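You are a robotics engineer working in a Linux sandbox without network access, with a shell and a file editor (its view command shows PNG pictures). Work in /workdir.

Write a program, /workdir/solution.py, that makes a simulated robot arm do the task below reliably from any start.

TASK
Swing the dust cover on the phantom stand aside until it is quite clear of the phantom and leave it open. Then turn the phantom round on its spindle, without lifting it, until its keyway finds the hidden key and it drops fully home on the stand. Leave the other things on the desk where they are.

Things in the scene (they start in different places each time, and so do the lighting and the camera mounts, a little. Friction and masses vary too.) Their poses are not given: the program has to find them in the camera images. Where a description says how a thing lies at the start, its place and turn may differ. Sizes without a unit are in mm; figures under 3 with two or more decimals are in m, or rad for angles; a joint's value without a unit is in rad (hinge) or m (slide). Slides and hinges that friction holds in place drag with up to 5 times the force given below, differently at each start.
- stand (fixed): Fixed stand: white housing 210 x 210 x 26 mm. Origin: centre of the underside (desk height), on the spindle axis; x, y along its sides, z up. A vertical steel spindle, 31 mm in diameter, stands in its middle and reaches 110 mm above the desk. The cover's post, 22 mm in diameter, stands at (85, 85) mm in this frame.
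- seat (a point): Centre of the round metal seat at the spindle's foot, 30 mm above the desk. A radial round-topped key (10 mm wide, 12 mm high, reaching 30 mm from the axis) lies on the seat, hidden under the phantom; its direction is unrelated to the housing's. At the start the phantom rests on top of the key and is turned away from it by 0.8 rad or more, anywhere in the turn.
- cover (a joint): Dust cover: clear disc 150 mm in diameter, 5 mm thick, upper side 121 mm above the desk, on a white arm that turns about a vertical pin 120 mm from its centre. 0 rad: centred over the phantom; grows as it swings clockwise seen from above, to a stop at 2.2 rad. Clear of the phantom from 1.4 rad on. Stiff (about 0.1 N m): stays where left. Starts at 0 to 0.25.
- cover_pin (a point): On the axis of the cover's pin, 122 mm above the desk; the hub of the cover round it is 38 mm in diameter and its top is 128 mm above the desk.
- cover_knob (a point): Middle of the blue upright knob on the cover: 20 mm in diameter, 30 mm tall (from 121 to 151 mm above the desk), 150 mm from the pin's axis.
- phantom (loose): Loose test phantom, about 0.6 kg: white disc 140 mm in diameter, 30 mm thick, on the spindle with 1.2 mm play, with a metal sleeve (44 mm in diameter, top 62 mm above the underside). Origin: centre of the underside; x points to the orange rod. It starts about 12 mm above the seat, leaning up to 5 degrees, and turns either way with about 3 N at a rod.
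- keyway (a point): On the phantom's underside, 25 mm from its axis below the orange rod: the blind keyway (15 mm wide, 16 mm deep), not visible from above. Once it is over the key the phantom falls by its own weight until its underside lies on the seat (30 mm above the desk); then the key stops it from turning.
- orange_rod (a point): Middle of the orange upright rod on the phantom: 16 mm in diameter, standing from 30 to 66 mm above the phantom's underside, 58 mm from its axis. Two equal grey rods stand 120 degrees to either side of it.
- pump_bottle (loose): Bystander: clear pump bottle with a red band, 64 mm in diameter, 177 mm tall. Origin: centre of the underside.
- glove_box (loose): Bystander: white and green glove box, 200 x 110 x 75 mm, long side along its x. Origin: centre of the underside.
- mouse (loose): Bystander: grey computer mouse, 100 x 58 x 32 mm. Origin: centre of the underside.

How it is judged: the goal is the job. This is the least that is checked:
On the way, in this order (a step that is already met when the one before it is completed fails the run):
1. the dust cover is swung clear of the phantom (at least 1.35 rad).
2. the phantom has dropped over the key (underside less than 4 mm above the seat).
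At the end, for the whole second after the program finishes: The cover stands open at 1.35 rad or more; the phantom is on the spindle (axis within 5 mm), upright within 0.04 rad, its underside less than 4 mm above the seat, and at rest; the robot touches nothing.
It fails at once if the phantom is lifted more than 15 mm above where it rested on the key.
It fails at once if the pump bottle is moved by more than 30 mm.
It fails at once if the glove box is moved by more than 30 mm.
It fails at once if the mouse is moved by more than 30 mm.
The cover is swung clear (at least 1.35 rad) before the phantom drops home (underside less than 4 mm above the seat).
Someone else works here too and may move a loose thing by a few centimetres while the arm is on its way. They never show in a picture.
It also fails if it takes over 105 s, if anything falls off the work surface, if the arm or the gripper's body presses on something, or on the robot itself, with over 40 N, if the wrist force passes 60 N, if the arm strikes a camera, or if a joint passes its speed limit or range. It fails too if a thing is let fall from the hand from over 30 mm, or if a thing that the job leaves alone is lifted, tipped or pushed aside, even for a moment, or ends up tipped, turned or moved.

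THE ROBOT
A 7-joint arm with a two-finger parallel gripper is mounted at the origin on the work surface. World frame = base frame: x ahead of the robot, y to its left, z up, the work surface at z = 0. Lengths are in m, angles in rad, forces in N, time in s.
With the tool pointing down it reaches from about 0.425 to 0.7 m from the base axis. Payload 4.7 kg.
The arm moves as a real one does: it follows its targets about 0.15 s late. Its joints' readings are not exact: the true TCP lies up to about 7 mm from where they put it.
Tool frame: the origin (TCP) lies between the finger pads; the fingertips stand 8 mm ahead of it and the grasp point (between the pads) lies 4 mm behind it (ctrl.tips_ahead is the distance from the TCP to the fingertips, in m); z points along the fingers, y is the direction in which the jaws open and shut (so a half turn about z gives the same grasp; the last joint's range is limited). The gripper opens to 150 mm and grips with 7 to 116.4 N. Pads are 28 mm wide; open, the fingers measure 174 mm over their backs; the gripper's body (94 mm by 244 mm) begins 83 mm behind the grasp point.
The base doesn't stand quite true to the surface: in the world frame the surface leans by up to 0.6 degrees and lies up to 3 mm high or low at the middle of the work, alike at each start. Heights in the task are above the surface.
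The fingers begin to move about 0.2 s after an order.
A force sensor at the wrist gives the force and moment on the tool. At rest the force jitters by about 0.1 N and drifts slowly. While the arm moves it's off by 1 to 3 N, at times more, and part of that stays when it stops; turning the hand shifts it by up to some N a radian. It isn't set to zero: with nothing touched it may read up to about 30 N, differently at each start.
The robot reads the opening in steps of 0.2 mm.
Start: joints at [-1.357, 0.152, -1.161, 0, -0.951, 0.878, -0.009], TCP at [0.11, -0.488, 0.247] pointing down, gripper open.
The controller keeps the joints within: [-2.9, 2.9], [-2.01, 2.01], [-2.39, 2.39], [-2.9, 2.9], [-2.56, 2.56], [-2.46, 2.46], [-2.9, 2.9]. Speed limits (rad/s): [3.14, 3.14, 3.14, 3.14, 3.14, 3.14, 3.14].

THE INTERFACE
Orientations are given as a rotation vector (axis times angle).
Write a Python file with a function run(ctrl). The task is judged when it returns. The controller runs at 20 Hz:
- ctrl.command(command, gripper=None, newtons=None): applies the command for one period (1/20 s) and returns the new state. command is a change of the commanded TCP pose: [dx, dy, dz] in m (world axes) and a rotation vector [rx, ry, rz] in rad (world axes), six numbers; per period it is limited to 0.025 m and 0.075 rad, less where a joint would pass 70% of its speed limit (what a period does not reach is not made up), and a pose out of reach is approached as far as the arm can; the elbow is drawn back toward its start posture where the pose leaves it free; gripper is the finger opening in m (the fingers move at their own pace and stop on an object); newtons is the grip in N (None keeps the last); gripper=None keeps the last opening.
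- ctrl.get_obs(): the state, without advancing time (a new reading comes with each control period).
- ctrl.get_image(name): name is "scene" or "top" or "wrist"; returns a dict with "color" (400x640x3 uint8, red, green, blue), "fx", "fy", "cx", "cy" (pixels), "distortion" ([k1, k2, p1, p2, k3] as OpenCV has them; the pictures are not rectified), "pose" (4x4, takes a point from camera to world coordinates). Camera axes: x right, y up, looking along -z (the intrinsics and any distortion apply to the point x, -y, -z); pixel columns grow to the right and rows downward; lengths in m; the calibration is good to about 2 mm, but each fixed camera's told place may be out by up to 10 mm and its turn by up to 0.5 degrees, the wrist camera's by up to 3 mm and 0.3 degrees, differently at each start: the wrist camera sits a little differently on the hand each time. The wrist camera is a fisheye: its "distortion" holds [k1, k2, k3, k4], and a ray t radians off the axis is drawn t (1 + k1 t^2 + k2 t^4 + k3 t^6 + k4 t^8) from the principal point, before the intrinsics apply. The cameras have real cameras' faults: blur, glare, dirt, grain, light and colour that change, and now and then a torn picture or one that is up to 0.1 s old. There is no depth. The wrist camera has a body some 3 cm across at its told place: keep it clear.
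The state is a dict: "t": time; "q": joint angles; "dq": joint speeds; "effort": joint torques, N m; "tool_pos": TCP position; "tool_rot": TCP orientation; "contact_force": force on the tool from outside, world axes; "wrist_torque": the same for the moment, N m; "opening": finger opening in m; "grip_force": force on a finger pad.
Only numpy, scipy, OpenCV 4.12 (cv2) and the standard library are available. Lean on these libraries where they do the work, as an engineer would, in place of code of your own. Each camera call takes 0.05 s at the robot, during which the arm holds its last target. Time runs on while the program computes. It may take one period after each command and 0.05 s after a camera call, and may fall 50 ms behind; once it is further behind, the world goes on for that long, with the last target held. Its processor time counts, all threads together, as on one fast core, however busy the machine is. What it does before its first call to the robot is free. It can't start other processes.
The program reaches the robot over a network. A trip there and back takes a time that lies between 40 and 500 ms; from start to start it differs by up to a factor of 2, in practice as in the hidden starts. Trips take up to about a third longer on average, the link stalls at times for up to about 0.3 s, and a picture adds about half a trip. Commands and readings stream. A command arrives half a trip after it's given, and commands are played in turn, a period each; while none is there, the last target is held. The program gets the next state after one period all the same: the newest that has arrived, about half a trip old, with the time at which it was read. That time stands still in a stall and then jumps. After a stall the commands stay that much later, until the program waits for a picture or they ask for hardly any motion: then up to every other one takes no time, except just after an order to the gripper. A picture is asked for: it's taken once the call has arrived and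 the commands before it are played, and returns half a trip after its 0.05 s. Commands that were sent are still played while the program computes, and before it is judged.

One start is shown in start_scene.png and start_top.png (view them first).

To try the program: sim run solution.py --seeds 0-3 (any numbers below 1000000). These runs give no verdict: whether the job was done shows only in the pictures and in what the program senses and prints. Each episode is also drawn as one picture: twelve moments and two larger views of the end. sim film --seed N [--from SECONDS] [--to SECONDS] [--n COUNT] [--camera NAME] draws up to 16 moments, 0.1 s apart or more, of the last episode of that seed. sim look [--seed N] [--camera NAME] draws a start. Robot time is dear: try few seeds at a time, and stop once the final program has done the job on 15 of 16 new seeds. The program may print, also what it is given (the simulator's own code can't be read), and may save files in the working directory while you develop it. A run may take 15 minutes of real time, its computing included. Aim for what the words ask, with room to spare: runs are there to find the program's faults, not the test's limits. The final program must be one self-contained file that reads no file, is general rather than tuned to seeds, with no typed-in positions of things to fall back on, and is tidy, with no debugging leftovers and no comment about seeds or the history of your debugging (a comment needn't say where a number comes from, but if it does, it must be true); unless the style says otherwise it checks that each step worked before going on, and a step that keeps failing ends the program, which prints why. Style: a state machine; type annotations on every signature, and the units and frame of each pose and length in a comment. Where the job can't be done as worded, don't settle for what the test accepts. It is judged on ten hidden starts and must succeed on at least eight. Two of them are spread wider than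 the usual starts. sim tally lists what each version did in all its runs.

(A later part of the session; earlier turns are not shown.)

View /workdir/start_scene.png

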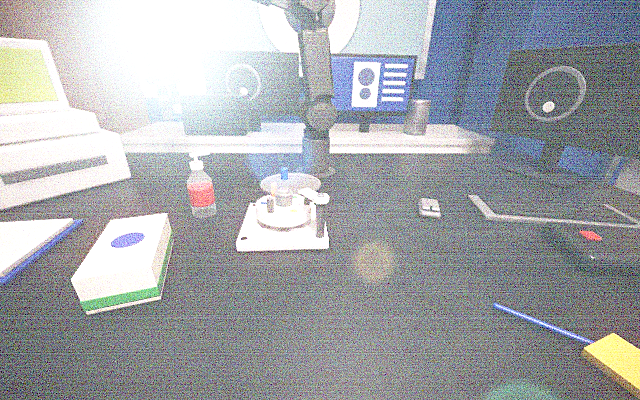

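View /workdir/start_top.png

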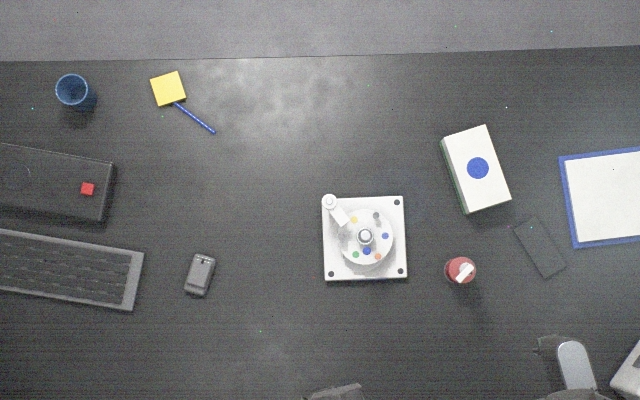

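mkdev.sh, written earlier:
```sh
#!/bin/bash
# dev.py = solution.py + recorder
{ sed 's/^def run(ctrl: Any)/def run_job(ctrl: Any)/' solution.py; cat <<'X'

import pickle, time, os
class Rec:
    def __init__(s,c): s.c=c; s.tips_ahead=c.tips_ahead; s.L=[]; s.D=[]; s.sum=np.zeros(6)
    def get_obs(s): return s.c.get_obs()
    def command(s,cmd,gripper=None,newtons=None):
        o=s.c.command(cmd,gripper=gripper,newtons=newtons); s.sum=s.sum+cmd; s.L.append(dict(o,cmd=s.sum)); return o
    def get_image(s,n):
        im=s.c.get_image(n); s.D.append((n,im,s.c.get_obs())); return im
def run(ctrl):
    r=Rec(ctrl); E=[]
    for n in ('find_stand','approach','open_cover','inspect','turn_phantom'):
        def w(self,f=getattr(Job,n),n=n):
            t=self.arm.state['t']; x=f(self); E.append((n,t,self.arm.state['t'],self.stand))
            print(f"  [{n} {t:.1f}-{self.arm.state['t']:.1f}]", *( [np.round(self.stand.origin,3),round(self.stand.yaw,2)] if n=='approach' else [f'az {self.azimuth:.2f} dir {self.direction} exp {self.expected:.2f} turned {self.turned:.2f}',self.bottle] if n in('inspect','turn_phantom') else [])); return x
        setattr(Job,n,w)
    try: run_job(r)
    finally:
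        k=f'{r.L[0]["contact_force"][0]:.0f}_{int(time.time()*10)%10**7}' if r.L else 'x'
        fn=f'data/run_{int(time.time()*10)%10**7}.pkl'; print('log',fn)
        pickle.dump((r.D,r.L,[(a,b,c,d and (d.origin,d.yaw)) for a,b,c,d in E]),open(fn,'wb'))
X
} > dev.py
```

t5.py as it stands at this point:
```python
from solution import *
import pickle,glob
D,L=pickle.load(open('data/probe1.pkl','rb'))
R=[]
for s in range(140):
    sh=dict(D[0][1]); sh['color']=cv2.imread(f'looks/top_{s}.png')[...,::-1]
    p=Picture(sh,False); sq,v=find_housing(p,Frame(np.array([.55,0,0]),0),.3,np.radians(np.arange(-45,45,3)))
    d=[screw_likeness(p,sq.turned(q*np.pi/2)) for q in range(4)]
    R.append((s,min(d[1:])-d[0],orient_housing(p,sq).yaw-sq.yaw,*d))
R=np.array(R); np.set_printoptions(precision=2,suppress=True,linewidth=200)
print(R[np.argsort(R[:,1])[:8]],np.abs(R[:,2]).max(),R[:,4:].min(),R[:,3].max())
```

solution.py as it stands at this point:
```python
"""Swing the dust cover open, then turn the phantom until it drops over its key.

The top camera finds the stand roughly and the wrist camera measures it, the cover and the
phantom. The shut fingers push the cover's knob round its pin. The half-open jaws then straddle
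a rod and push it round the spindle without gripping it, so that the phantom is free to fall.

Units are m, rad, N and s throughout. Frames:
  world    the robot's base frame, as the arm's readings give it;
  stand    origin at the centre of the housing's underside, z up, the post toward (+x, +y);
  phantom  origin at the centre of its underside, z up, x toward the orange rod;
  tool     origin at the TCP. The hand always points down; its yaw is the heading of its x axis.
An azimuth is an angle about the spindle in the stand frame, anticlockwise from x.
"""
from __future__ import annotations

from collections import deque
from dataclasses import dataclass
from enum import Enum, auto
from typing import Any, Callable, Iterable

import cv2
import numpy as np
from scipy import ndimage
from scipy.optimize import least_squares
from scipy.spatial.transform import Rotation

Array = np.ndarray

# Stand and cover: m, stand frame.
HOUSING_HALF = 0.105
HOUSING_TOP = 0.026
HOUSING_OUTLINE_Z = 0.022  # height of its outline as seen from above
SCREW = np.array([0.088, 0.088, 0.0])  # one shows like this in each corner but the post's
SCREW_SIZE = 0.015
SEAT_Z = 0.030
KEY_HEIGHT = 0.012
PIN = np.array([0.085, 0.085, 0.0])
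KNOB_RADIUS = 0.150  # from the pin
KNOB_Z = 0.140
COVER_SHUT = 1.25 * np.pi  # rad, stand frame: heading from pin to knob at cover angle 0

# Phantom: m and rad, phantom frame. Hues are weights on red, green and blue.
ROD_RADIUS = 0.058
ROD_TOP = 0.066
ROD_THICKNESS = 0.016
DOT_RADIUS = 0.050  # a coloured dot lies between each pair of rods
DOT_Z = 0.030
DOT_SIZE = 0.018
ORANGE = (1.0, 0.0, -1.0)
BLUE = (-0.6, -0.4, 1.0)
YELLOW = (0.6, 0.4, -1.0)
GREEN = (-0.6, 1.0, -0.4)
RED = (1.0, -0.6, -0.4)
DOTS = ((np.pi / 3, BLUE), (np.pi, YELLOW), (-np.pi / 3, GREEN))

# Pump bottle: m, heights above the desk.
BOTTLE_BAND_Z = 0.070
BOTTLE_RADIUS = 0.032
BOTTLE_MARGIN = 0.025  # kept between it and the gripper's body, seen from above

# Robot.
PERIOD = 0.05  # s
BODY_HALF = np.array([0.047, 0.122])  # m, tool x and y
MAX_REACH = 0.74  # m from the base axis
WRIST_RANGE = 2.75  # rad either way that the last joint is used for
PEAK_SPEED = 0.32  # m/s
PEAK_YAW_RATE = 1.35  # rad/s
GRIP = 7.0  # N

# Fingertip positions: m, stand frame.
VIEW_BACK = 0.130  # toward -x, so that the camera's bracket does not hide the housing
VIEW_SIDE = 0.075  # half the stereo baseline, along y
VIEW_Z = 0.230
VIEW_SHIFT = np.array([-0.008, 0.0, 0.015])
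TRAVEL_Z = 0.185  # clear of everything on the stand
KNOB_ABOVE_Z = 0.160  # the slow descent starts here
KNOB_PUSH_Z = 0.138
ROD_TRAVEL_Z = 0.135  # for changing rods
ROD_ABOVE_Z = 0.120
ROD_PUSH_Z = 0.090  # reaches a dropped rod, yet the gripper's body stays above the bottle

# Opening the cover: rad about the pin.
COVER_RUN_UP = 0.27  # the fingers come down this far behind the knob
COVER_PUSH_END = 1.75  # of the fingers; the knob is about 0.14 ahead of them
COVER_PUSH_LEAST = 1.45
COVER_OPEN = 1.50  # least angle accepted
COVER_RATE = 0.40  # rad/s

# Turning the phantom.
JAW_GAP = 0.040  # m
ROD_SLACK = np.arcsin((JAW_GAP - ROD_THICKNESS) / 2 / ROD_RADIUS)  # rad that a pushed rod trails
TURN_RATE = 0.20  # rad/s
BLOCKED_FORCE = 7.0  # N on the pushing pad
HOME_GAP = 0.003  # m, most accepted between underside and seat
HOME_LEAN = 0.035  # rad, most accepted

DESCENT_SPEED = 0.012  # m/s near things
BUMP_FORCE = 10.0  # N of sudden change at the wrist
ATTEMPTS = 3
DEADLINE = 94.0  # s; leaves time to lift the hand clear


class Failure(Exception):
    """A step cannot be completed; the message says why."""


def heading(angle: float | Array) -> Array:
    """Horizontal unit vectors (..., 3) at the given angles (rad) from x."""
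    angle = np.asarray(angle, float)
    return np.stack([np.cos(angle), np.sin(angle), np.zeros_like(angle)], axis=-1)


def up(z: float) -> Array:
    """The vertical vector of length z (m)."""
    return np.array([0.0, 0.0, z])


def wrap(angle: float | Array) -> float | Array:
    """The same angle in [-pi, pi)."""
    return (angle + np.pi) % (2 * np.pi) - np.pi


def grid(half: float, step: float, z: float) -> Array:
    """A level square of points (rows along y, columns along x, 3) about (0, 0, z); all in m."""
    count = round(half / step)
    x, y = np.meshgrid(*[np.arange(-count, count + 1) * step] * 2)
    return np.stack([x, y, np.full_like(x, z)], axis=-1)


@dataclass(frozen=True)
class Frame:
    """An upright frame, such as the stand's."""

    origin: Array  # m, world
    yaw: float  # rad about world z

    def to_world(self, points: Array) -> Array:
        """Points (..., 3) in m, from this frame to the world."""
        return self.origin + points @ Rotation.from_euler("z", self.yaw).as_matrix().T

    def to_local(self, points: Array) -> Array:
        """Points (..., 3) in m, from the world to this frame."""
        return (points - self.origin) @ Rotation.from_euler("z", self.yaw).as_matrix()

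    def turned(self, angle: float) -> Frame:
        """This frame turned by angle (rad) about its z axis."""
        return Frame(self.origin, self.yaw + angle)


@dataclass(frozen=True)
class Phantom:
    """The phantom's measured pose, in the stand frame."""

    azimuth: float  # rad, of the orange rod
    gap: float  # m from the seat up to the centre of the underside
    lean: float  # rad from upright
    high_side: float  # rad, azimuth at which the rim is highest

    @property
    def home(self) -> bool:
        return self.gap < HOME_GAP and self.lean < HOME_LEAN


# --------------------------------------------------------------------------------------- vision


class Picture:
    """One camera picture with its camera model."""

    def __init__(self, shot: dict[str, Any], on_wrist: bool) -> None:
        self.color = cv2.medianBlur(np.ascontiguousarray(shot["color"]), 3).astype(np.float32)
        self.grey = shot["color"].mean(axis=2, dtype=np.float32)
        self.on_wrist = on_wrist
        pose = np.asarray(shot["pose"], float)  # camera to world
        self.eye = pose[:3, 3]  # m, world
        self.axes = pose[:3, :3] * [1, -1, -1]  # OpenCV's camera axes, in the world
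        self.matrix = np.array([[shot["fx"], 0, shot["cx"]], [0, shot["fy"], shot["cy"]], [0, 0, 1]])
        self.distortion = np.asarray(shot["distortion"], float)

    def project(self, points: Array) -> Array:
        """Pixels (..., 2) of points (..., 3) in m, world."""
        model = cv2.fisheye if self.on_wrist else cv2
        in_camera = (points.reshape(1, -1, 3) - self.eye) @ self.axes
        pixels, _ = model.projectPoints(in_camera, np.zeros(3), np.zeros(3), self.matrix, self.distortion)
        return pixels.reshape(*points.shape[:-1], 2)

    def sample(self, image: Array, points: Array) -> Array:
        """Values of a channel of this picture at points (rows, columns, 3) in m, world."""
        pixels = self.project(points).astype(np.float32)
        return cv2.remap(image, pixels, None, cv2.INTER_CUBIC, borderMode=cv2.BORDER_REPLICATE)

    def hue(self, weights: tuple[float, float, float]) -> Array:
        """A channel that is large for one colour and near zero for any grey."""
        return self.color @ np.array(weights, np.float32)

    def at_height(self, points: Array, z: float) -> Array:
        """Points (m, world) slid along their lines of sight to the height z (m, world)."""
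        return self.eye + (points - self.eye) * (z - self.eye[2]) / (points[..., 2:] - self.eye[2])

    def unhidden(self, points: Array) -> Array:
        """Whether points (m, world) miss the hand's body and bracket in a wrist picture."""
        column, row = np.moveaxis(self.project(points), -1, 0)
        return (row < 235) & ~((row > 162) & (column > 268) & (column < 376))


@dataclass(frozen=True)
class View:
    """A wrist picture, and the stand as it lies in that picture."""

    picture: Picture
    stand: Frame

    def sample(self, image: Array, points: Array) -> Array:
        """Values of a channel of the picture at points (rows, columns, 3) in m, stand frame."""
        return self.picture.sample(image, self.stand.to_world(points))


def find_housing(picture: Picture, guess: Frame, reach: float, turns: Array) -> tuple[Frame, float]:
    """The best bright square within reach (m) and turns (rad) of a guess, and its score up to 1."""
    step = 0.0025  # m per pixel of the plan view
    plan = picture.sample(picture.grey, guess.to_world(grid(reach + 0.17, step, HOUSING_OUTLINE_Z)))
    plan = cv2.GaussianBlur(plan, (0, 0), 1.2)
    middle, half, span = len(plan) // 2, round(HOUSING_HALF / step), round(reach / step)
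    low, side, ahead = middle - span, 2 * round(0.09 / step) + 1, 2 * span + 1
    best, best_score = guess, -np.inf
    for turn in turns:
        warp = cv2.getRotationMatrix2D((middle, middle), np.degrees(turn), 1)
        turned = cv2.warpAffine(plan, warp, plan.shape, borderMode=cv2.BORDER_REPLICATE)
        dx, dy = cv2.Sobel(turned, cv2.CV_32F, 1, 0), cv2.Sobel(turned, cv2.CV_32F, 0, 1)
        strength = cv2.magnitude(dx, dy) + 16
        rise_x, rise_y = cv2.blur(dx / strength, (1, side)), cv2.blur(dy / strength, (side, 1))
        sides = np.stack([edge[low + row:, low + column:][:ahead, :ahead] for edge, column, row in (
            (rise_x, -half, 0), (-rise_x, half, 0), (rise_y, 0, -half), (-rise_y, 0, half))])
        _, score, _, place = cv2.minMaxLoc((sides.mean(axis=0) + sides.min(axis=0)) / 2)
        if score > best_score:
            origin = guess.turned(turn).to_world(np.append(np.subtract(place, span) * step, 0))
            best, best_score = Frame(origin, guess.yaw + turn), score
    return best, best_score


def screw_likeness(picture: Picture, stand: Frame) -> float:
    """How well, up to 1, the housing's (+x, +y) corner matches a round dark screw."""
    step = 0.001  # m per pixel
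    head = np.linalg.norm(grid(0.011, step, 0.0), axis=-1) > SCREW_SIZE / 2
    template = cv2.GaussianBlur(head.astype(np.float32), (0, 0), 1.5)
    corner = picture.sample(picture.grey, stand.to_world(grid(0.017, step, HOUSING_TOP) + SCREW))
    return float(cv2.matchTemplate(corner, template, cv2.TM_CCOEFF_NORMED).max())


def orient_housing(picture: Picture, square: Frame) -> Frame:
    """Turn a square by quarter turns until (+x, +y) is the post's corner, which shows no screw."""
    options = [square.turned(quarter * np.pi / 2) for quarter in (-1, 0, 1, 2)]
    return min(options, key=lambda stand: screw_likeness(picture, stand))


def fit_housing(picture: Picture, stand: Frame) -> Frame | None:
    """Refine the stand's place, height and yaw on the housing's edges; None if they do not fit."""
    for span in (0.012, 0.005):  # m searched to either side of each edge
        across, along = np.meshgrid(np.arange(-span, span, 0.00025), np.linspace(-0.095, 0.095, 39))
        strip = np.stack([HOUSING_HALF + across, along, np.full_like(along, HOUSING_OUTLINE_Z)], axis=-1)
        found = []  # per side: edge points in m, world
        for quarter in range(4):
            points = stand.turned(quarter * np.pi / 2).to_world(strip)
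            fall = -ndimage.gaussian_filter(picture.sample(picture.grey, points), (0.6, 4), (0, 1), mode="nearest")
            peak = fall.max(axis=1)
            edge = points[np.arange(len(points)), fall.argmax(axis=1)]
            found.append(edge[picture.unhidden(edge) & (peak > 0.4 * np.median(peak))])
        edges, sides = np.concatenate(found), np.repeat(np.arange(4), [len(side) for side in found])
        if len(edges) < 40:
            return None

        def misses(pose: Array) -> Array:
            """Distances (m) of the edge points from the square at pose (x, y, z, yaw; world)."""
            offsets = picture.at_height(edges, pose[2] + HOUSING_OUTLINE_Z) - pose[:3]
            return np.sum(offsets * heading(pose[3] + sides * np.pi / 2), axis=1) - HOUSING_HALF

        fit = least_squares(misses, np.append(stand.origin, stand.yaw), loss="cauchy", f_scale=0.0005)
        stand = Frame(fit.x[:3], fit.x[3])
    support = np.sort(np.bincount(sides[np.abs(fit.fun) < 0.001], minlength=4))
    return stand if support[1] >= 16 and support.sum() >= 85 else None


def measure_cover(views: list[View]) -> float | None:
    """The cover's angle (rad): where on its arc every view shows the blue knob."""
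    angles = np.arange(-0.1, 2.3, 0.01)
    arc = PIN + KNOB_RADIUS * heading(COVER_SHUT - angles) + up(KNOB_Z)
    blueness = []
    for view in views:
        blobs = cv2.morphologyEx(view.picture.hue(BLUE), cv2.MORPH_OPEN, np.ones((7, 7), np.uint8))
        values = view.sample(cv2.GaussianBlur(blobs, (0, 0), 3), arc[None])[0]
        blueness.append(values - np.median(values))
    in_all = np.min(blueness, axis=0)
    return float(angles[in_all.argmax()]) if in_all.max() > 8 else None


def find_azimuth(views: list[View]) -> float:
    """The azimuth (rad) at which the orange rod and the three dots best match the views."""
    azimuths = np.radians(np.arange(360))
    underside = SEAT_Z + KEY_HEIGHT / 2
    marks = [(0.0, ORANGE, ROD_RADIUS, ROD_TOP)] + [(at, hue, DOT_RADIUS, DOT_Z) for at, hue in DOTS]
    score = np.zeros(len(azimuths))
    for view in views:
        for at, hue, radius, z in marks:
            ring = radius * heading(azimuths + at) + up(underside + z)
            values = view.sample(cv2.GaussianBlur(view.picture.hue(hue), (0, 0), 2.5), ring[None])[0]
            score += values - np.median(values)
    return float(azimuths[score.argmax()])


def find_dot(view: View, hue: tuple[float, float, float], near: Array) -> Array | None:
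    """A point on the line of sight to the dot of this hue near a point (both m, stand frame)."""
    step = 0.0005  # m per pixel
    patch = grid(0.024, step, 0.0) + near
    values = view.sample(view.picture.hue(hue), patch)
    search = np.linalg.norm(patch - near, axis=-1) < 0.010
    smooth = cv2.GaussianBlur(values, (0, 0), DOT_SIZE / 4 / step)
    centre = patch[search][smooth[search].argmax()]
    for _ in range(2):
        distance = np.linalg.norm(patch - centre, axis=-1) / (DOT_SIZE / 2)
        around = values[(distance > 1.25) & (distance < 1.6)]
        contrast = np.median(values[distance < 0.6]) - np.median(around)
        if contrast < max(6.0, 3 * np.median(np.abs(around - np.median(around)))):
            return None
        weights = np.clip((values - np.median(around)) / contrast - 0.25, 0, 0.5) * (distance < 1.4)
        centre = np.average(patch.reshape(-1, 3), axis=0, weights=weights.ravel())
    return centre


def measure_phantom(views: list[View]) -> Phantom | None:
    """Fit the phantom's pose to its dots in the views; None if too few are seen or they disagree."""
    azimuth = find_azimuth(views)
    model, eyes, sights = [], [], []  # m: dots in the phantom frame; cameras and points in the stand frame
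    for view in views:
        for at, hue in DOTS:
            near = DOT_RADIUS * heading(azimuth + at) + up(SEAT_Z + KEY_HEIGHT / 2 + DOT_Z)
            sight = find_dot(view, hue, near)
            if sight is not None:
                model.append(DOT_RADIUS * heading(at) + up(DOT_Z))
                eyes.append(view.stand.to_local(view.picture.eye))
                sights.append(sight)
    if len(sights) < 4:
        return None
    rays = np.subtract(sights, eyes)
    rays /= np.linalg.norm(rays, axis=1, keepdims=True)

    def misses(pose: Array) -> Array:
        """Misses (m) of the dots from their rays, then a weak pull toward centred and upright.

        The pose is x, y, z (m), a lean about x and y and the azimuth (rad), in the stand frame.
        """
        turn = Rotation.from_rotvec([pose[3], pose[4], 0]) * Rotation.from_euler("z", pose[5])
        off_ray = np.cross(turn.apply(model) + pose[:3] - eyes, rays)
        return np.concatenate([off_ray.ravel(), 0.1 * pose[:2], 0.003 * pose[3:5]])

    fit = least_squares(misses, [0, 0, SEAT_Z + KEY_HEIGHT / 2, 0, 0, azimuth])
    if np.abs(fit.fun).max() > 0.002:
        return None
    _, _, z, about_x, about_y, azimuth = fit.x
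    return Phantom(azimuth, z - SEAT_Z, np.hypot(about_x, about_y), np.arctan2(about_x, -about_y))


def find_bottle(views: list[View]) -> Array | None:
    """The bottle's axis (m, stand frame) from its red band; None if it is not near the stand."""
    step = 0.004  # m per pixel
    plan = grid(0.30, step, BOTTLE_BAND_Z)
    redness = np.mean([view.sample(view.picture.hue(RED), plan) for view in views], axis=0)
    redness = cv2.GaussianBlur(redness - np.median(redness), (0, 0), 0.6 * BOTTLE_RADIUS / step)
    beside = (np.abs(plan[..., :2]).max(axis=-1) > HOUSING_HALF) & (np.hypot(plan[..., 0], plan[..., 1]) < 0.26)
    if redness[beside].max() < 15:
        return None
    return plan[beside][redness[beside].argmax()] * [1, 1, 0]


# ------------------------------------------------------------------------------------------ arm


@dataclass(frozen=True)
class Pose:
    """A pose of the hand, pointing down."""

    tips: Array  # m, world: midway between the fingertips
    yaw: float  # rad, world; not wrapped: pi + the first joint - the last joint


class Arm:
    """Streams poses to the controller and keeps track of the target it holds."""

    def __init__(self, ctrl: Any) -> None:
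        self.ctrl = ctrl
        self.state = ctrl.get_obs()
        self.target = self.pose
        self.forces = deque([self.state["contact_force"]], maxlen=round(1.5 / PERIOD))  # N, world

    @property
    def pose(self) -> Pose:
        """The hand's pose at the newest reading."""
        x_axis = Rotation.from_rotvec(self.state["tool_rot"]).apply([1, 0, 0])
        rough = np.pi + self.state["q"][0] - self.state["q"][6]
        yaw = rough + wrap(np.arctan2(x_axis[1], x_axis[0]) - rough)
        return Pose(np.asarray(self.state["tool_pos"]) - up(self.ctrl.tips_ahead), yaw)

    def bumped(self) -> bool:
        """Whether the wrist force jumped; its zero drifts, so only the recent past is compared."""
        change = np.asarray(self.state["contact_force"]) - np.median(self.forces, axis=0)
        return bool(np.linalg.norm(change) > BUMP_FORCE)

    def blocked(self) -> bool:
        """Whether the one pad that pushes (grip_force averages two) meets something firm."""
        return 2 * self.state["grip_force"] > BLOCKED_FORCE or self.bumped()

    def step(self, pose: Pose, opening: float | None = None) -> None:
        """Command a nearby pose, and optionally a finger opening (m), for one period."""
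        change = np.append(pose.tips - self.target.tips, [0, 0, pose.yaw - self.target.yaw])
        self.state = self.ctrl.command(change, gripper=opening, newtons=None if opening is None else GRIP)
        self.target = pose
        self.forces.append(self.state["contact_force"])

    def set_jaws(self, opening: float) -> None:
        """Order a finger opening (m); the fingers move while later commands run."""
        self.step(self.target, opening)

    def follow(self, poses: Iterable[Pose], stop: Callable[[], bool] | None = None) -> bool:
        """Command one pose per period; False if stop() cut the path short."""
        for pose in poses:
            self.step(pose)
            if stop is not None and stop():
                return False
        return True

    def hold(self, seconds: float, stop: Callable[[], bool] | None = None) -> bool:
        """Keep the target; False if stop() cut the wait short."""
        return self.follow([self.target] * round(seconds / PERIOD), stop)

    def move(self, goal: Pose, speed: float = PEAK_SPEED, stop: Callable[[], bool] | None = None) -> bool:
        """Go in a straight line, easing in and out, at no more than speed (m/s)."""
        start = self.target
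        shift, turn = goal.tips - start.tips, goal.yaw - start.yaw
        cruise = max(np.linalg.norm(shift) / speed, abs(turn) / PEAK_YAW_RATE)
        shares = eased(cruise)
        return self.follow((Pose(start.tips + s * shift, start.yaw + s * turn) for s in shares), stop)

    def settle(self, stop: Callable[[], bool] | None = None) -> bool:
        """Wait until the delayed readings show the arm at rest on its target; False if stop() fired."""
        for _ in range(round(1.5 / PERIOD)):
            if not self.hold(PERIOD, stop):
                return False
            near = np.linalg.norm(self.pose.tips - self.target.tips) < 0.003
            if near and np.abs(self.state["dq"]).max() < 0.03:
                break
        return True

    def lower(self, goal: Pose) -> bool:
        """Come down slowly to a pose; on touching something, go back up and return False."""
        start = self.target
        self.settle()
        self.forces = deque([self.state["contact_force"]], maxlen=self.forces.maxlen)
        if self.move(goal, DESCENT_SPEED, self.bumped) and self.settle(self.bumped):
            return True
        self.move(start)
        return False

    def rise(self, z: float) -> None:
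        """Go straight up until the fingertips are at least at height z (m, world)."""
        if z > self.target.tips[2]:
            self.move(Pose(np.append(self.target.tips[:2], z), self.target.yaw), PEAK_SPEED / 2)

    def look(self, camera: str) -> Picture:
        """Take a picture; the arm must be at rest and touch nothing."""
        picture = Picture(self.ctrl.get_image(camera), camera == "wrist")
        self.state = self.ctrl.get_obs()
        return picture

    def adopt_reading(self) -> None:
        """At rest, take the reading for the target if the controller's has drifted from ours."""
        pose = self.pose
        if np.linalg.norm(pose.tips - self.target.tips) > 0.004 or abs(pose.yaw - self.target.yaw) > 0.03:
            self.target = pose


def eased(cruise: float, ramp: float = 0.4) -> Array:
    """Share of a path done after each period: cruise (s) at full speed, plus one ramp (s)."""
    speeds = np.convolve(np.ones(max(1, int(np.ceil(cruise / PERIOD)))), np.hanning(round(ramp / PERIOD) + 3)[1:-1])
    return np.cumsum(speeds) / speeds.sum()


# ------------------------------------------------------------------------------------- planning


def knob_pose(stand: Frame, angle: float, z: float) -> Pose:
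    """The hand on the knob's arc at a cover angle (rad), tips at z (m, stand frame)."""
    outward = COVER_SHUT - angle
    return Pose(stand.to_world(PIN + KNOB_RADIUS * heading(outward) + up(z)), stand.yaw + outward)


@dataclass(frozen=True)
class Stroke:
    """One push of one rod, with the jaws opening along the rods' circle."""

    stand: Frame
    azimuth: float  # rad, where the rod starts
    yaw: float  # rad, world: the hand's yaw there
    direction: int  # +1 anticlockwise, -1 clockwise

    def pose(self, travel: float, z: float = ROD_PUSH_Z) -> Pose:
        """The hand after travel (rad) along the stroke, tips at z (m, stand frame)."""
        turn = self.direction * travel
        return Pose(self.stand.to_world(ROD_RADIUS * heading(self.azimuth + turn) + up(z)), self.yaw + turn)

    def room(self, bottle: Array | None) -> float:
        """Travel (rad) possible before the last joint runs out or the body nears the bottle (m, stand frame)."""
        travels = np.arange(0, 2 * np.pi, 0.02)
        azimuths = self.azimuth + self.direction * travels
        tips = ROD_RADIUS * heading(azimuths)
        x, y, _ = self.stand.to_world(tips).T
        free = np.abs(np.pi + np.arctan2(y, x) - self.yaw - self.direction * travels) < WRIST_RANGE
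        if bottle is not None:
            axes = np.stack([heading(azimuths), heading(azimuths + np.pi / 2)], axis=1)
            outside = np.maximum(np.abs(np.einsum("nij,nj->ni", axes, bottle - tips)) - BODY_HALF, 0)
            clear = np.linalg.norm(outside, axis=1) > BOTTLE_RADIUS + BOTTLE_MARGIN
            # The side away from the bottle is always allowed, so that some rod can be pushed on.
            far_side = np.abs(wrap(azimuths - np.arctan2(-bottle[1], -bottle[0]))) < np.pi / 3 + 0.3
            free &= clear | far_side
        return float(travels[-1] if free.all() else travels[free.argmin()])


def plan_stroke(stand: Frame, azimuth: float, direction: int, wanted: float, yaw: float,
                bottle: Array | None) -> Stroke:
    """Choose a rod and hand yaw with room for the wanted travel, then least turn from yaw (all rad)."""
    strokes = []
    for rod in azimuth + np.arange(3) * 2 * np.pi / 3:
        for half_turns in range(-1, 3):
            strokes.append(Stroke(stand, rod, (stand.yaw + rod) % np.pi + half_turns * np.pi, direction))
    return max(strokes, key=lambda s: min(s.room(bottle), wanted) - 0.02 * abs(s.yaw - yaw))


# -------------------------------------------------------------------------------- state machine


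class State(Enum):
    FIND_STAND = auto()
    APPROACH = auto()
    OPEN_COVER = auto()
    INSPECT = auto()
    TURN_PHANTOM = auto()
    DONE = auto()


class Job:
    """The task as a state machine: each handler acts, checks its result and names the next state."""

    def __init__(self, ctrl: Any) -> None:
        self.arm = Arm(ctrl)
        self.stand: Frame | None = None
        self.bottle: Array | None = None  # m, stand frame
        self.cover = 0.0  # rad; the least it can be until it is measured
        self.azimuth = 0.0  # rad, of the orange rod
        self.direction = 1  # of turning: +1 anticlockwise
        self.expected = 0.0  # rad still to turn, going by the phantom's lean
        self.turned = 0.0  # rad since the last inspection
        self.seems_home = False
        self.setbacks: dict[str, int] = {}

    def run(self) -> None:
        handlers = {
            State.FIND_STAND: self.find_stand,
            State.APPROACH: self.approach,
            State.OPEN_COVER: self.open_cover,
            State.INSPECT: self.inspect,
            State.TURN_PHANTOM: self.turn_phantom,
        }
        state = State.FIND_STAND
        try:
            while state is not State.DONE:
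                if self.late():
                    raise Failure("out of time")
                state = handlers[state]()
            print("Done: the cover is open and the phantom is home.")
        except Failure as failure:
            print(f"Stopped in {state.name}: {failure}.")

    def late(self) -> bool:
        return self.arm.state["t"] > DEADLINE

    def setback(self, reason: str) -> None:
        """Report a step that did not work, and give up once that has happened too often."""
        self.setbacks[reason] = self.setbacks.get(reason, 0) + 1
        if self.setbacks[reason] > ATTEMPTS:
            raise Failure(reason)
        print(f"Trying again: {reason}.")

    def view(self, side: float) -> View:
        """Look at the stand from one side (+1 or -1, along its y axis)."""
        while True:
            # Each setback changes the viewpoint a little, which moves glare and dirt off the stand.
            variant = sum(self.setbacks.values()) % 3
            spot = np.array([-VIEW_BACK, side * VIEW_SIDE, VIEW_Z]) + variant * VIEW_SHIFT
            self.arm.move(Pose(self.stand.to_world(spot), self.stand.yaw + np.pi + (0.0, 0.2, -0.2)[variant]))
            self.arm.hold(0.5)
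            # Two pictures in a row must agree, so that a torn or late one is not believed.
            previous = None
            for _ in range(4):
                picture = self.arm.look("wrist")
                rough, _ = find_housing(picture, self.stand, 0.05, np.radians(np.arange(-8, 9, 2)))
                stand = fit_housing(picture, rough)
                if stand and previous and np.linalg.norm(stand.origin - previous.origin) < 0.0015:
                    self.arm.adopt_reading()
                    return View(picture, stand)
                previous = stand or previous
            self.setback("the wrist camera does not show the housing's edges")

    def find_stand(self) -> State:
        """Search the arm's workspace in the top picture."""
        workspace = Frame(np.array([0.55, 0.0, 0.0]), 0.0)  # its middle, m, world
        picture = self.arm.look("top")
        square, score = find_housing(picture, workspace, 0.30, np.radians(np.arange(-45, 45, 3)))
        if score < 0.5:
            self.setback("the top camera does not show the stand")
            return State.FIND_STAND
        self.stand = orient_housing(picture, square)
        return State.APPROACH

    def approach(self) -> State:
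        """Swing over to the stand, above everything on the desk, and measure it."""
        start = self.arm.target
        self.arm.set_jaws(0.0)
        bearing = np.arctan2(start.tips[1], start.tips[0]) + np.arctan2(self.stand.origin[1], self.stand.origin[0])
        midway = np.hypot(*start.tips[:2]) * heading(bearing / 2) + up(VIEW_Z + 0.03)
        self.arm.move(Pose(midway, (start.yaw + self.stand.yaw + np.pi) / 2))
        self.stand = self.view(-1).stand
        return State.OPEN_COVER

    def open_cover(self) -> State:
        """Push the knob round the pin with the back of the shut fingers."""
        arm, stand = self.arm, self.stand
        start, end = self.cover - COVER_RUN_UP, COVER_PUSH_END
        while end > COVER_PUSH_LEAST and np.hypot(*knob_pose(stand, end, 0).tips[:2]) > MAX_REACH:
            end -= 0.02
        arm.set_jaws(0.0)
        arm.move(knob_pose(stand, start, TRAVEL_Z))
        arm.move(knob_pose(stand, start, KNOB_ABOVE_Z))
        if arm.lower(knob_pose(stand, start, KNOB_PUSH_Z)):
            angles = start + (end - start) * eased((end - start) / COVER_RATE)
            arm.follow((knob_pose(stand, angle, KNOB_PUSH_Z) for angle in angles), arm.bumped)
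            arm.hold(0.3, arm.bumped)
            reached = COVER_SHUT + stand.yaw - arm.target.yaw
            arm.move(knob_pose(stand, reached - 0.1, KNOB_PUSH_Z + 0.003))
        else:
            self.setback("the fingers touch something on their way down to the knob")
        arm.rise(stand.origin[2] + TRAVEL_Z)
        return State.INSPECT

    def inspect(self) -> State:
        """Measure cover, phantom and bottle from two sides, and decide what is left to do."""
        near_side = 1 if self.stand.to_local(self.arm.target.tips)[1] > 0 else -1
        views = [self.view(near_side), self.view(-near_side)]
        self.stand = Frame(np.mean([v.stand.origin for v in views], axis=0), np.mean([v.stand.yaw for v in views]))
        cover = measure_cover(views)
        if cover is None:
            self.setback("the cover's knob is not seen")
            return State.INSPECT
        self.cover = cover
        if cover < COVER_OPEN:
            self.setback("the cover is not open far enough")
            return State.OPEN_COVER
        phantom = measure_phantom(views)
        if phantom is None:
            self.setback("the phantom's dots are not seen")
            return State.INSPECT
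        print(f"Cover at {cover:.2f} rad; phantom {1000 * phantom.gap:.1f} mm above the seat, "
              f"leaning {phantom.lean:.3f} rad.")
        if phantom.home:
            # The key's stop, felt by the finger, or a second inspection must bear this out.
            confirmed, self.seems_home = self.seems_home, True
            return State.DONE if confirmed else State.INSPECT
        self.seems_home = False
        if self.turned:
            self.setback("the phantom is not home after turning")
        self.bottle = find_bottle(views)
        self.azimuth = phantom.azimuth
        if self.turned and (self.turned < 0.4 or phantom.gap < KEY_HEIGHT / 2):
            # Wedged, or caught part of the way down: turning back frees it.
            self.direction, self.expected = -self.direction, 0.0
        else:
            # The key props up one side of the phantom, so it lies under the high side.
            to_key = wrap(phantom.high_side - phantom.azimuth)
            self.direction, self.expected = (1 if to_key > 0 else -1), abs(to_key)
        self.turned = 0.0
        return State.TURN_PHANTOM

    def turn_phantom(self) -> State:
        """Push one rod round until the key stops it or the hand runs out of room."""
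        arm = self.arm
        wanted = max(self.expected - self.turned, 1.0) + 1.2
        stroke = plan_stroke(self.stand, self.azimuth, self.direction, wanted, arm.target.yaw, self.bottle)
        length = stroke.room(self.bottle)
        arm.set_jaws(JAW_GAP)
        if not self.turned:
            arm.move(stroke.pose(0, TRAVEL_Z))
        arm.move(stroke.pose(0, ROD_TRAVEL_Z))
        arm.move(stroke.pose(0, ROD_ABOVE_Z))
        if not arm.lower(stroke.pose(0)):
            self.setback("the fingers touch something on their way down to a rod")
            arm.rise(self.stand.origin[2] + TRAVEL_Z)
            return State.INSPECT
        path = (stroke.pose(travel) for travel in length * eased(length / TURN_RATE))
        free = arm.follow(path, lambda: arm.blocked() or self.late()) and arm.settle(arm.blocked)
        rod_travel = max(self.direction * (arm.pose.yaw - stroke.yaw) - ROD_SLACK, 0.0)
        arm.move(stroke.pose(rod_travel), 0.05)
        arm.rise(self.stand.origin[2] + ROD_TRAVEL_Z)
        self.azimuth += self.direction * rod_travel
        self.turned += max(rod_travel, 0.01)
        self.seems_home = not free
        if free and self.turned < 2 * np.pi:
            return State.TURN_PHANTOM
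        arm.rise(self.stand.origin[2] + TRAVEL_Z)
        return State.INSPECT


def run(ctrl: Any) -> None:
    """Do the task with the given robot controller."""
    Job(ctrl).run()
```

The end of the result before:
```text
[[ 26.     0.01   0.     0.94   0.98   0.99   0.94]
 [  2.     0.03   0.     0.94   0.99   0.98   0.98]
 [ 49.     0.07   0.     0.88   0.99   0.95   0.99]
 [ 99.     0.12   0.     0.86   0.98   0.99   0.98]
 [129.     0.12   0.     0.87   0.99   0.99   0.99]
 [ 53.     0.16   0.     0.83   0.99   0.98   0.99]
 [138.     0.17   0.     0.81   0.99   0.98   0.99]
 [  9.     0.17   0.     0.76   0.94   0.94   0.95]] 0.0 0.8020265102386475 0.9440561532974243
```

```bash
cd /workdir; python3 - <<'E'
s=open('solution.py').read()
a='''    return float(cv2.matchTemplate(corner, template, cv2.TM_CCOEFF_NORMED).max())
'''
b='''    shape = cv2.matchTemplate(corner, template, cv2.TM_CCOEFF_NORMED).clip(0)
    return float(np.max(shape ** 2 * cv2.matchTemplate(corner, template, cv2.TM_CCOEFF)))
'''
assert a in s
s=s.replace(a,b).replace("How well, up to 1, the housing's (+x, +y) corner matches a round dark screw.","How much the housing's (+x, +y) corner looks like a round dark screw, in shape and contrast.")
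open('solution.py','w').write(s)
E
sed -i 's/min(d\[1:\])-d\[0\]/-d[0]\/min(d[1:])/' t5.py; python3 t5.py; cat solution.py | sed -n '440,700p'
```

```text
[[  129.      -0.41     0.    4475.28 11917.51 10844.19 12344.  ]
 [    2.      -0.4      0.    5194.55 14066.44 13076.82 13400.17]
 [   99.      -0.35     0.    3755.2  10607.17 11093.47 11509.13]
 [  114.      -0.34     0.    3159.29 10845.23  9376.61 11015.68]
 [  120.      -0.32     0.    2370.49  7348.43 11722.13 12335.81]
 [   92.      -0.25     0.    2730.43 11033.35 11083.55 11695.64]
 [   49.      -0.24     0.    2662.83 13243.6  11272.19 13956.1 ]
 [  122.      -0.22     0.    1823.27 10418.51  8369.65 10981.54]] 0.0 870.8765869140625 5194.548828125
        shares = eased(cruise)
        return self.follow((Pose(start.tips + s * shift, start.yaw + s * turn) for s in shares), stop)

    def settle(self, stop: Callable[[], bool] | None = None) -> bool:
        """Wait until the delayed readings show the arm at rest on its target; False if stop() fired."""
        for _ in range(round(1.5 / PERIOD)):
            if not self.hold(PERIOD, stop):
                return False
            near = np.linalg.norm(self.pose.tips - self.target.tips) < 0.003
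            if near and np.abs(self.state["dq"]).max() < 0.03:
                break
        return True

    def lower(self, goal: Pose) -> bool:
        """Come down slowly to a pose; on touching something, go back up and return False."""
        start = self.target
        self.settle()
        self.forces = deque([self.state["contact_force"]], maxlen=self.forces.maxlen)
        if self.move(goal, DESCENT_SPEED, self.bumped) and self.settle(self.bumped):
            return True
        self.move(start)
        return False

    def rise(self, z: float) -> None:
        """Go straight up until the fingertips are at least at height z (m, world)."""
        if z > self.target.tips[2]:
            self.move(Pose(np.append(self.target.tips[:2], z), self.target.yaw), PEAK_SPEED / 2)

    def look(self, camera: str) -> Picture:
        """Take a picture; the arm must be at rest and touch nothing."""
        picture = Picture(self.ctrl.get_image(camera), camera == "wrist")
        self.state = self.ctrl.get_obs()
        return picture

    def adopt_reading(self) -> None:
        """At rest, take the reading for the target if the controller's has drifted from ours."""
        pose = self.pose
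        if np.linalg.norm(pose.tips - self.target.tips) > 0.004 or abs(pose.yaw - self.target.yaw) > 0.03:
            self.target = pose


def eased(cruise: float, ramp: float = 0.4) -> Array:
    """Share of a path done after each period: cruise (s) at full speed, plus one ramp (s)."""
    speeds = np.convolve(np.ones(max(1, int(np.ceil(cruise / PERIOD)))), np.hanning(round(ramp / PERIOD) + 3)[1:-1])
    return np.cumsum(speeds) / speeds.sum()


# ------------------------------------------------------------------------------------- planning


def knob_pose(stand: Frame, angle: float, z: float) -> Pose:
    """The hand on the knob's arc at a cover angle (rad), tips at z (m, stand frame)."""
    outward = COVER_SHUT - angle
    return Pose(stand.to_world(PIN + KNOB_RADIUS * heading(outward) + up(z)), stand.yaw + outward)


@dataclass(frozen=True)
class Stroke:
    """One push of one rod, with the jaws opening along the rods' circle."""

    stand: Frame
    azimuth: float  # rad, where the rod starts
    yaw: float  # rad, world: the hand's yaw there
    direction: int  # +1 anticlockwise, -1 clockwise

    def pose(self, travel: float, z: float = ROD_PUSH_Z) -> Pose:
        """The hand after travel (rad) along the stroke, tips at z (m, stand frame)."""
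        turn = self.direction * travel
        return Pose(self.stand.to_world(ROD_RADIUS * heading(self.azimuth + turn) + up(z)), self.yaw + turn)

    def room(self, bottle: Array | None) -> float:
        """Travel (rad) possible before the last joint runs out or the body nears the bottle (m, stand frame)."""
        travels = np.arange(0, 2 * np.pi, 0.02)
        azimuths = self.azimuth + self.direction * travels
        tips = ROD_RADIUS * heading(azimuths)
        x, y, _ = self.stand.to_world(tips).T
        free = np.abs(np.pi + np.arctan2(y, x) - self.yaw - self.direction * travels) < WRIST_RANGE
        if bottle is not None:
            axes = np.stack([heading(azimuths), heading(azimuths + np.pi / 2)], axis=1)
            outside = np.maximum(np.abs(np.einsum("nij,nj->ni", axes, bottle - tips)) - BODY_HALF, 0)
            clear = np.linalg.norm(outside, axis=1) > BOTTLE_RADIUS + BOTTLE_MARGIN
            # The side away from the bottle is always allowed, so that some rod can be pushed on.
            far_side = np.abs(wrap(azimuths - np.arctan2(-bottle[1], -bottle[0]))) < np.pi / 3 + 0.3
            free &= clear | far_side
        return float(travels[-1] if free.all() else travels[free.argmin()])


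def plan_stroke(stand: Frame, azimuth: float, direction: int, wanted: float, yaw: float,
                bottle: Array | None) -> Stroke:
    """Choose a rod and hand yaw with room for the wanted travel, then least turn from yaw (all rad)."""
    strokes = []
    for rod in azimuth + np.arange(3) * 2 * np.pi / 3:
        for half_turns in range(-1, 3):
            strokes.append(Stroke(stand, rod, (stand.yaw + rod) % np.pi + half_turns * np.pi, direction))
    return max(strokes, key=lambda s: min(s.room(bottle), wanted) - 0.02 * abs(s.yaw - yaw))


# -------------------------------------------------------------------------------- state machine


class State(Enum):
    FIND_STAND = auto()
    APPROACH = auto()
    OPEN_COVER = auto()
    INSPECT = auto()
    TURN_PHANTOM = auto()
    DONE = auto()


class Job:
    """The task as a state machine: each handler acts, checks its result and names the next state."""

    def __init__(self, ctrl: Any) -> None:
        self.arm = Arm(ctrl)
        self.stand: Frame | None = None
        self.bottle: Array | None = None  # m, stand frame
        self.cover = 0.0  # rad; the least it can be until it is measured
        self.azimuth = 0.0  # rad, of the orange rod
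        self.direction = 1  # of turning: +1 anticlockwise
        self.expected = 0.0  # rad still to turn, going by the phantom's lean
        self.turned = 0.0  # rad since the last inspection
        self.seems_home = False
        self.setbacks: dict[str, int] = {}

    def run(self) -> None:
        handlers = {
            State.FIND_STAND: self.find_stand,
            State.APPROACH: self.approach,
            State.OPEN_COVER: self.open_cover,
            State.INSPECT: self.inspect,
            State.TURN_PHANTOM: self.turn_phantom,
        }
        state = State.FIND_STAND
        try:
            while state is not State.DONE:
                if self.late():
                    raise Failure("out of time")
                state = handlers[state]()
            print("Done: the cover is open and the phantom is home.")
        except Failure as failure:
            print(f"Stopped in {state.name}: {failure}.")

    def late(self) -> bool:
        return self.arm.state["t"] > DEADLINE

    def setback(self, reason: str) -> None:
        """Report a step that did not work, and give up once that has happened too often."""
        self.setbacks[reason] = self.setbacks.get(reason, 0) + 1
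        if self.setbacks[reason] > ATTEMPTS:
            raise Failure(reason)
        print(f"Trying again: {reason}.")

    def view(self, side: float) -> View:
        """Look at the stand from one side (+1 or -1, along its y axis)."""
        while True:
            # Each setback changes the viewpoint a little, which moves glare and dirt off the stand.
            variant = sum(self.setbacks.values()) % 3
            spot = np.array([-VIEW_BACK, side * VIEW_SIDE, VIEW_Z]) + variant * VIEW_SHIFT
            self.arm.move(Pose(self.stand.to_world(spot), self.stand.yaw + np.pi + (0.0, 0.2, -0.2)[variant]))
            self.arm.hold(0.5)
            # Two pictures in a row must agree, so that a torn or late one is not believed.
            previous = None
            for _ in range(4):
                picture = self.arm.look("wrist")
                rough, _ = find_housing(picture, self.stand, 0.05, np.radians(np.arange(-8, 9, 2)))
                stand = fit_housing(picture, rough)
                if stand and previous and np.linalg.norm(stand.origin - previous.origin) < 0.0015:
                    self.arm.adopt_reading()
                    return View(picture, stand)
                previous = stand or previous
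            self.setback("the wrist camera does not show the housing's edges")

    def find_stand(self) -> State:
        """Search the arm's workspace in the top picture."""
        workspace = Frame(np.array([0.55, 0.0, 0.0]), 0.0)  # its middle, m, world
        picture = self.arm.look("top")
        square, score = find_housing(picture, workspace, 0.30, np.radians(np.arange(-45, 45, 3)))
        if score < 0.5:
            self.setback("the top camera does not show the stand")
            return State.FIND_STAND
        self.stand = orient_housing(picture, square)
        return State.APPROACH

    def approach(self) -> State:
        """Swing over to the stand, above everything on the desk, and measure it."""
        start = self.arm.target
        self.arm.set_jaws(0.0)
        bearing = np.arctan2(start.tips[1], start.tips[0]) + np.arctan2(self.stand.origin[1], self.stand.origin[0])
        midway = np.hypot(*start.tips[:2]) * heading(bearing / 2) + up(VIEW_Z + 0.03)
        self.arm.move(Pose(midway, (start.yaw + self.stand.yaw + np.pi) / 2))
        self.stand = self.view(-1).stand
        return State.OPEN_COVER

    def open_cover(self) -> State:
        """Push the knob round the pin with the back of the shut fingers."""
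        arm, stand = self.arm, self.stand
        start, end = self.cover - COVER_RUN_UP, COVER_PUSH_END
        while end > COVER_PUSH_LEAST and np.hypot(*knob_pose(stand, end, 0).tips[:2]) > MAX_REACH:
            end -= 0.02
        arm.set_jaws(0.0)
        arm.move(knob_pose(stand, start, TRAVEL_Z))
        arm.move(knob_pose(stand, start, KNOB_ABOVE_Z))
        if arm.lower(knob_pose(stand, start, KNOB_PUSH_Z)):
            angles = start + (end - start) * eased((end - start) / COVER_RATE)
            arm.follow((knob_pose(stand, angle, KNOB_PUSH_Z) for angle in angles), arm.bumped)
            arm.hold(0.3, arm.bumped)
            reached = COVER_SHUT + stand.yaw - arm.target.yaw
            arm.move(knob_pose(stand, reached - 0.1, KNOB_PUSH_Z + 0.003))
        else:
            self.setback("the fingers touch something on their way down to the knob")
        arm.rise(stand.origin[2] + TRAVEL_Z)
        return State.INSPECT

    def inspect(self) -> State:
        """Measure cover, phantom and bottle from two sides, and decide what is left to do."""
        near_side = 1 if self.stand.to_local(self.arm.target.tips)[1] > 0 else -1
        views = [self.view(near_side), self.view(-near_side)]
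        self.stand = Frame(np.mean([v.stand.origin for v in views], axis=0), np.mean([v.stand.yaw for v in views]))
        cover = measure_cover(views)
        if cover is None:
            self.setback("the cover's knob is not seen")
            return State.INSPECT
        self.cover = cover
        if cover < COVER_OPEN:
            self.setback("the cover is not open far enough")
            return State.OPEN_COVER
        phantom = measure_phantom(views)
        if phantom is None:
            self.setback("the phantom's dots are not seen")
            return State.INSPECT
        print(f"Cover at {cover:.2f} rad; phantom {1000 * phantom.gap:.1f} mm above the seat, "
              f"leaning {phantom.lean:.3f} rad.")
        if phantom.home:
            # The key's stop, felt by the finger, or a second inspection must bear this out.
            confirmed, self.seems_home = self.seems_home, True
            return State.DONE if confirmed else State.INSPECT
        self.seems_home = False
        if self.turned:
            self.setback("the phantom is not home after turning")
        self.bottle = find_bottle(views)
        self.azimuth = phantom.azimuth
        if self.turned and (self.turned < 0.4 or phantom.gap < KEY_HEIGHT / 2):
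            # Wedged, or caught part of the way down: turning back frees it.
            self.direction, self.expected = -self.direction, 0.0
        else:
            # The key props up one side of the phantom, so it lies under the high side.
            to_key = wrap(phantom.high_side - phantom.azimuth)
            self.direction, self.expected = (1 if to_key > 0 else -1), abs(to_key)
        self.turned = 0.0
        return State.TURN_PHANTOM

    def turn_phantom(self) -> State:
        """Push one rod round until the key stops it or the hand runs out of room."""
        arm = self.arm
        wanted = max(self.expected - self.turned, 1.0) + 1.2
        stroke = plan_stroke(self.stand, self.azimuth, self.direction, wanted, arm.target.yaw, self.bottle)
        length = stroke.room(self.bottle)
        arm.set_jaws(JAW_GAP)
        if not self.turned:
            arm.move(stroke.pose(0, TRAVEL_Z))
        arm.move(stroke.pose(0, ROD_TRAVEL_Z))
```

```bash
cd /workdir; python3 - <<'E'
s=open('solution.py').read()
def rep(a,b):
    global s
    assert s.count(a)>=1,a
    s=s.replace(a,b)
rep("ATTEMPTS","RETRIES")
rep("ROD_TRAVEL_Z = 0.135  # for changing rods\n","")
rep("KNOB_ABOVE_Z = 0.160  # the slow descent starts here","KNOB_ABOVE_Z = 0.160  # the slow descents start at the two ABOVE heights")
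rep("MAX_REACH = 0.74  # m from the base axis\n","MID_REACH = 0.55  # m from the base axis\nMAX_REACH = 0.74  # m from the base axis\n")
rep("Frame(np.array([0.55, 0.0, 0.0]), 0.0)  # its middle, m, world","Frame(MID_REACH * heading(0.0), 0.0)")
rep("self.target.tips) > 0.004 or","self.target.tips) > 0.003 or")
rep("Two pictures in a row must agree","Two pictures must agree")
rep('''    options = [square.turned(quarter * np.pi / 2) for quarter in (-1, 0, 1, 2)]
    return min(options, key=lambda stand: screw_likeness(picture, stand))
''','''    options = [square.turned(quarter * np.pi / 2) for quarter in (-1, 0, 1, 2)]
    return options[np.argmin([screw_likeness(picture, option) for option in options])]
''')
rep('''    """Choose a rod and hand yaw with room for the wanted travel, then least turn from yaw (all rad)."""
''','''    """Choose the rod and grasp with room for the wanted travel (rad), else with the most room.

    azimuth (rad) is the orange rod's and bottle is in m, stand frame. Among equals, the stroke that
    starts nearest to the hand's present yaw (rad, world) wins.
    """
''')
rep('''    return max(strokes, key=lambda s: min(s.room(bottle), wanted) - 0.02 * abs(s.yaw - yaw))
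''','''    return strokes[np.argmax([min(s.room(bottle), wanted) - 0.02 * abs(s.yaw - yaw) for s in strokes])]
''')
rep('''    speeds = np.convolve(np.ones(max(1, int(np.ceil(cruise / PERIOD)))), np.hanning(round(ramp / PERIOD) + 3)[1:-1])
''','''    window = np.hanning(round(ramp / PERIOD) + 3)[1:-1]
    speeds = np.convolve(np.ones(max(1, int(np.ceil(cruise / PERIOD)))), window)
''')
a=s.index("        self.azimuth = 0.0  # rad, of the orange rod"); b=s.index("        self.setbacks: dict")
s=s[:a]+'''        self.phantom: Phantom | None = None  # at the last inspection
        self.direction = 0  # of turning: +1 anticlockwise, -1 clockwise
        self.pushed = False  # since the last inspection
        self.seems_home = False  # the finger was stopped, or the last inspection said so
'''+s[b:]
rep('''    def run(self) -> None:
''','''    def run(self) -> None:
        """Step through the states until the job is done or has failed, and print which."""
''')
rep('''    def late(self) -> bool:
        return self.arm.state["t"] > DEADLINE
''','''    def late(self) -> bool:
        """Whether the time is too nearly up to go on."""
        return self.arm.state["t"] > DEADLINE

    def must_stop_turning(self) -> bool:
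        """Whether the key holds the phantom, or the time is up."""
        return self.arm.blocked() or self.late()
''')
rep('''    def home(self) -> bool:
''','''    def home(self) -> bool:
        """Whether it lies flat on the seat."""
''')
rep('''        self.stand = Frame(np.mean([v.stand.origin for v in views], axis=0), np.mean([v.stand.yaw for v in views]))
''','''        first, second = (view.stand for view in views)
        self.stand = Frame((first.origin + second.origin) / 2, (first.yaw + second.yaw) / 2)
''')
a=s.index("        if phantom.home:\n"); b=s.index("def run(ctrl")
s=s[:a]+'''        if phantom.home:
            # The key's stop, felt by the finger, or a second inspection must bear this out.
            confirmed, self.seems_home = self.seems_home, True
            return State.DONE if confirmed else State.INSPECT
        self.choose_direction(phantom)
        self.phantom, self.bottle = phantom, find_bottle(views)
        self.pushed = self.seems_home = False
        return State.TURN_PHANTOM

    def choose_direction(self, phantom: Phantom) -> None:
        """Decide which way to turn a phantom that is not home, and judge the last push."""
        if not self.direction:
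            # The key props the phantom up, so it lies roughly under the high side.
            self.direction = 1 if wrap(phantom.high_side - phantom.azimuth) > 0 else -1
        if not self.pushed:
            return
        if phantom.gap < KEY_HEIGHT / 2:
            self.setback("the phantom is caught part of the way down")
            self.direction = -self.direction
        elif abs(wrap(phantom.azimuth - self.phantom.azimuth)) < LEAST_PROGRESS:
            self.setback("the phantom does not turn")
            self.direction = -self.direction

    def turn_phantom(self) -> State:
        """Push one rod round until the key stops it or the hand runs out of room."""
        arm, phantom = self.arm, self.phantom
        wanted = self.direction * (phantom.high_side - phantom.azimuth) % (2 * np.pi) + SPARE_TRAVEL
        stroke = plan_stroke(self.stand, phantom.azimuth, self.direction, wanted, arm.target.yaw, self.bottle)
        length = stroke.room(self.bottle)
        arm.set_jaws(JAW_GAP)
        arm.move(stroke.pose(0, TRAVEL_Z))
        arm.move(stroke.pose(0, ROD_ABOVE_Z), PEAK_SPEED / 3)
        if arm.lower(stroke.pose(0)):
            path = (stroke.pose(travel) for travel in length * eased(length / TURN_RATE))
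            ran_free = arm.follow(path, self.must_stop_turning) and arm.settle(arm.blocked)
            self.pushed, self.seems_home = True, not ran_free
            # Back off until the rod stands midway between the pads, so that rising cannot lift it.
            travel = self.direction * (arm.pose.yaw - stroke.yaw)
            arm.move(stroke.pose(max(travel - ROD_SLACK, 0.0)), RELEASE_SPEED)
            arm.hold(0.2)
        else:
            self.setback("the fingers touch something on their way down to a rod")
        arm.rise(self.stand.origin[2] + TRAVEL_Z)
        return State.INSPECT


'''+s[b:]
rep("BLOCKED_FORCE =","RELEASE_SPEED = 0.05  # m/s\nSPARE_TRAVEL = 1.4  # rad planned beyond where the lean puts the key\nLEAST_PROGRESS = 0.25  # rad; a push that turns it less has failed\nBLOCKED_FORCE =")
rep("        arm.move(knob_pose(stand, start, KNOB_ABOVE_Z))","        arm.move(knob_pose(stand, start, KNOB_ABOVE_Z), PEAK_SPEED / 3)")
open('solution.py','w').write(s)
s=open('mkdev.sh').read()
s=s.replace("[f'az {self.azimuth:.2f} dir {self.direction} exp {self.expected:.2f} turned {self.turned:.2f}',self.bottle]","[self.phantom and f'az {self.phantom.azimuth:.2f} hs {self.phantom.high_side:.2f} dir {self.direction}',self.bottle]")
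open('mkdev.sh','w').write(s)
E
./mkdev.sh; python3 -m pyflakes solution.py; awk 'length>115' solution.py; sim run dev.py --seeds 10; sim run dev.py --seeds 114
```

```text
seed 10: ran (50.53 s, 0.23 s of it while the program computed)
  peaks (forces smoothed over 0.04 s; joint_speed as a share of its limit): {'wrist_N': 7.94, 'joint_speed': 0.53}
  printed:
      [find_stand 0.0-0.2]
      [approach 0.2-3.6] [ 0.498 -0.131 -0.004] -0.25
      [open_cover 3.6-15.0]
    Cover at 1.91 rad; phantom 9.6 mm above the seat, leaning 0.070 rad.
      [inspect 15.0-19.1] az 4.51 hs 2.11 dir -1 [-0.064 -0.16   0.   ]
      [turn_phantom 19.1-41.6] az 4.51 hs 2.11 dir -1 [-0.064 -0.16   0.   ]
    Cover at 1.91 rad; phantom 0.1 mm above the seat, leaning 0.011 rad.
      [inspect 41.6-45.6] az 4.51 hs 2.11 dir -1 [-0.064 -0.16   0.   ]
    Cover at 1.91 rad; phantom -0.1 mm above the seat, leaning 0.010 rad.
      [inspect 45.6-49.1] az 4.51 hs 2.11 dir -1 [-0.064 -0.16   0.   ]
    Done: the cover is open and the phantom is home.
    log data/run_2191883.pkl
seed 10 drawn, picture: /workdir/pics/film_11_10.png
1 run
seed 114: ran (38.87 s, 0.28 s of it while the program computed)
  peaks (forces smoothed over 0.04 s; joint_speed as a share of its limit): {'wrist_N': 14.34, 'joint_speed': 0.56}
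  printed:
      [find_stand 0.0-0.2]
      [approach 0.2-3.7] [ 0.621 -0.092 -0.007] 0.14
      [open_cover 3.7-15.1]
    Cover at 1.91 rad; phantom 11.6 mm above the seat, leaning 0.041 rad.
      [inspect 15.1-19.0] az 0.93 hs 0.31 dir -1 None
      [turn_phantom 19.0-33.2] az 0.93 hs 0.31 dir -1 None
    Cover at 1.91 rad; phantom 0.5 mm above the seat, leaning 0.007 rad.
      [inspect 33.2-37.4] az 0.93 hs 0.31 dir -1 None
    Done: the cover is open and the phantom is home.
    log data/run_2192209.pkl
seed 114 drawn, picture: /workdir/pics/film_12_114.png
1 run
```

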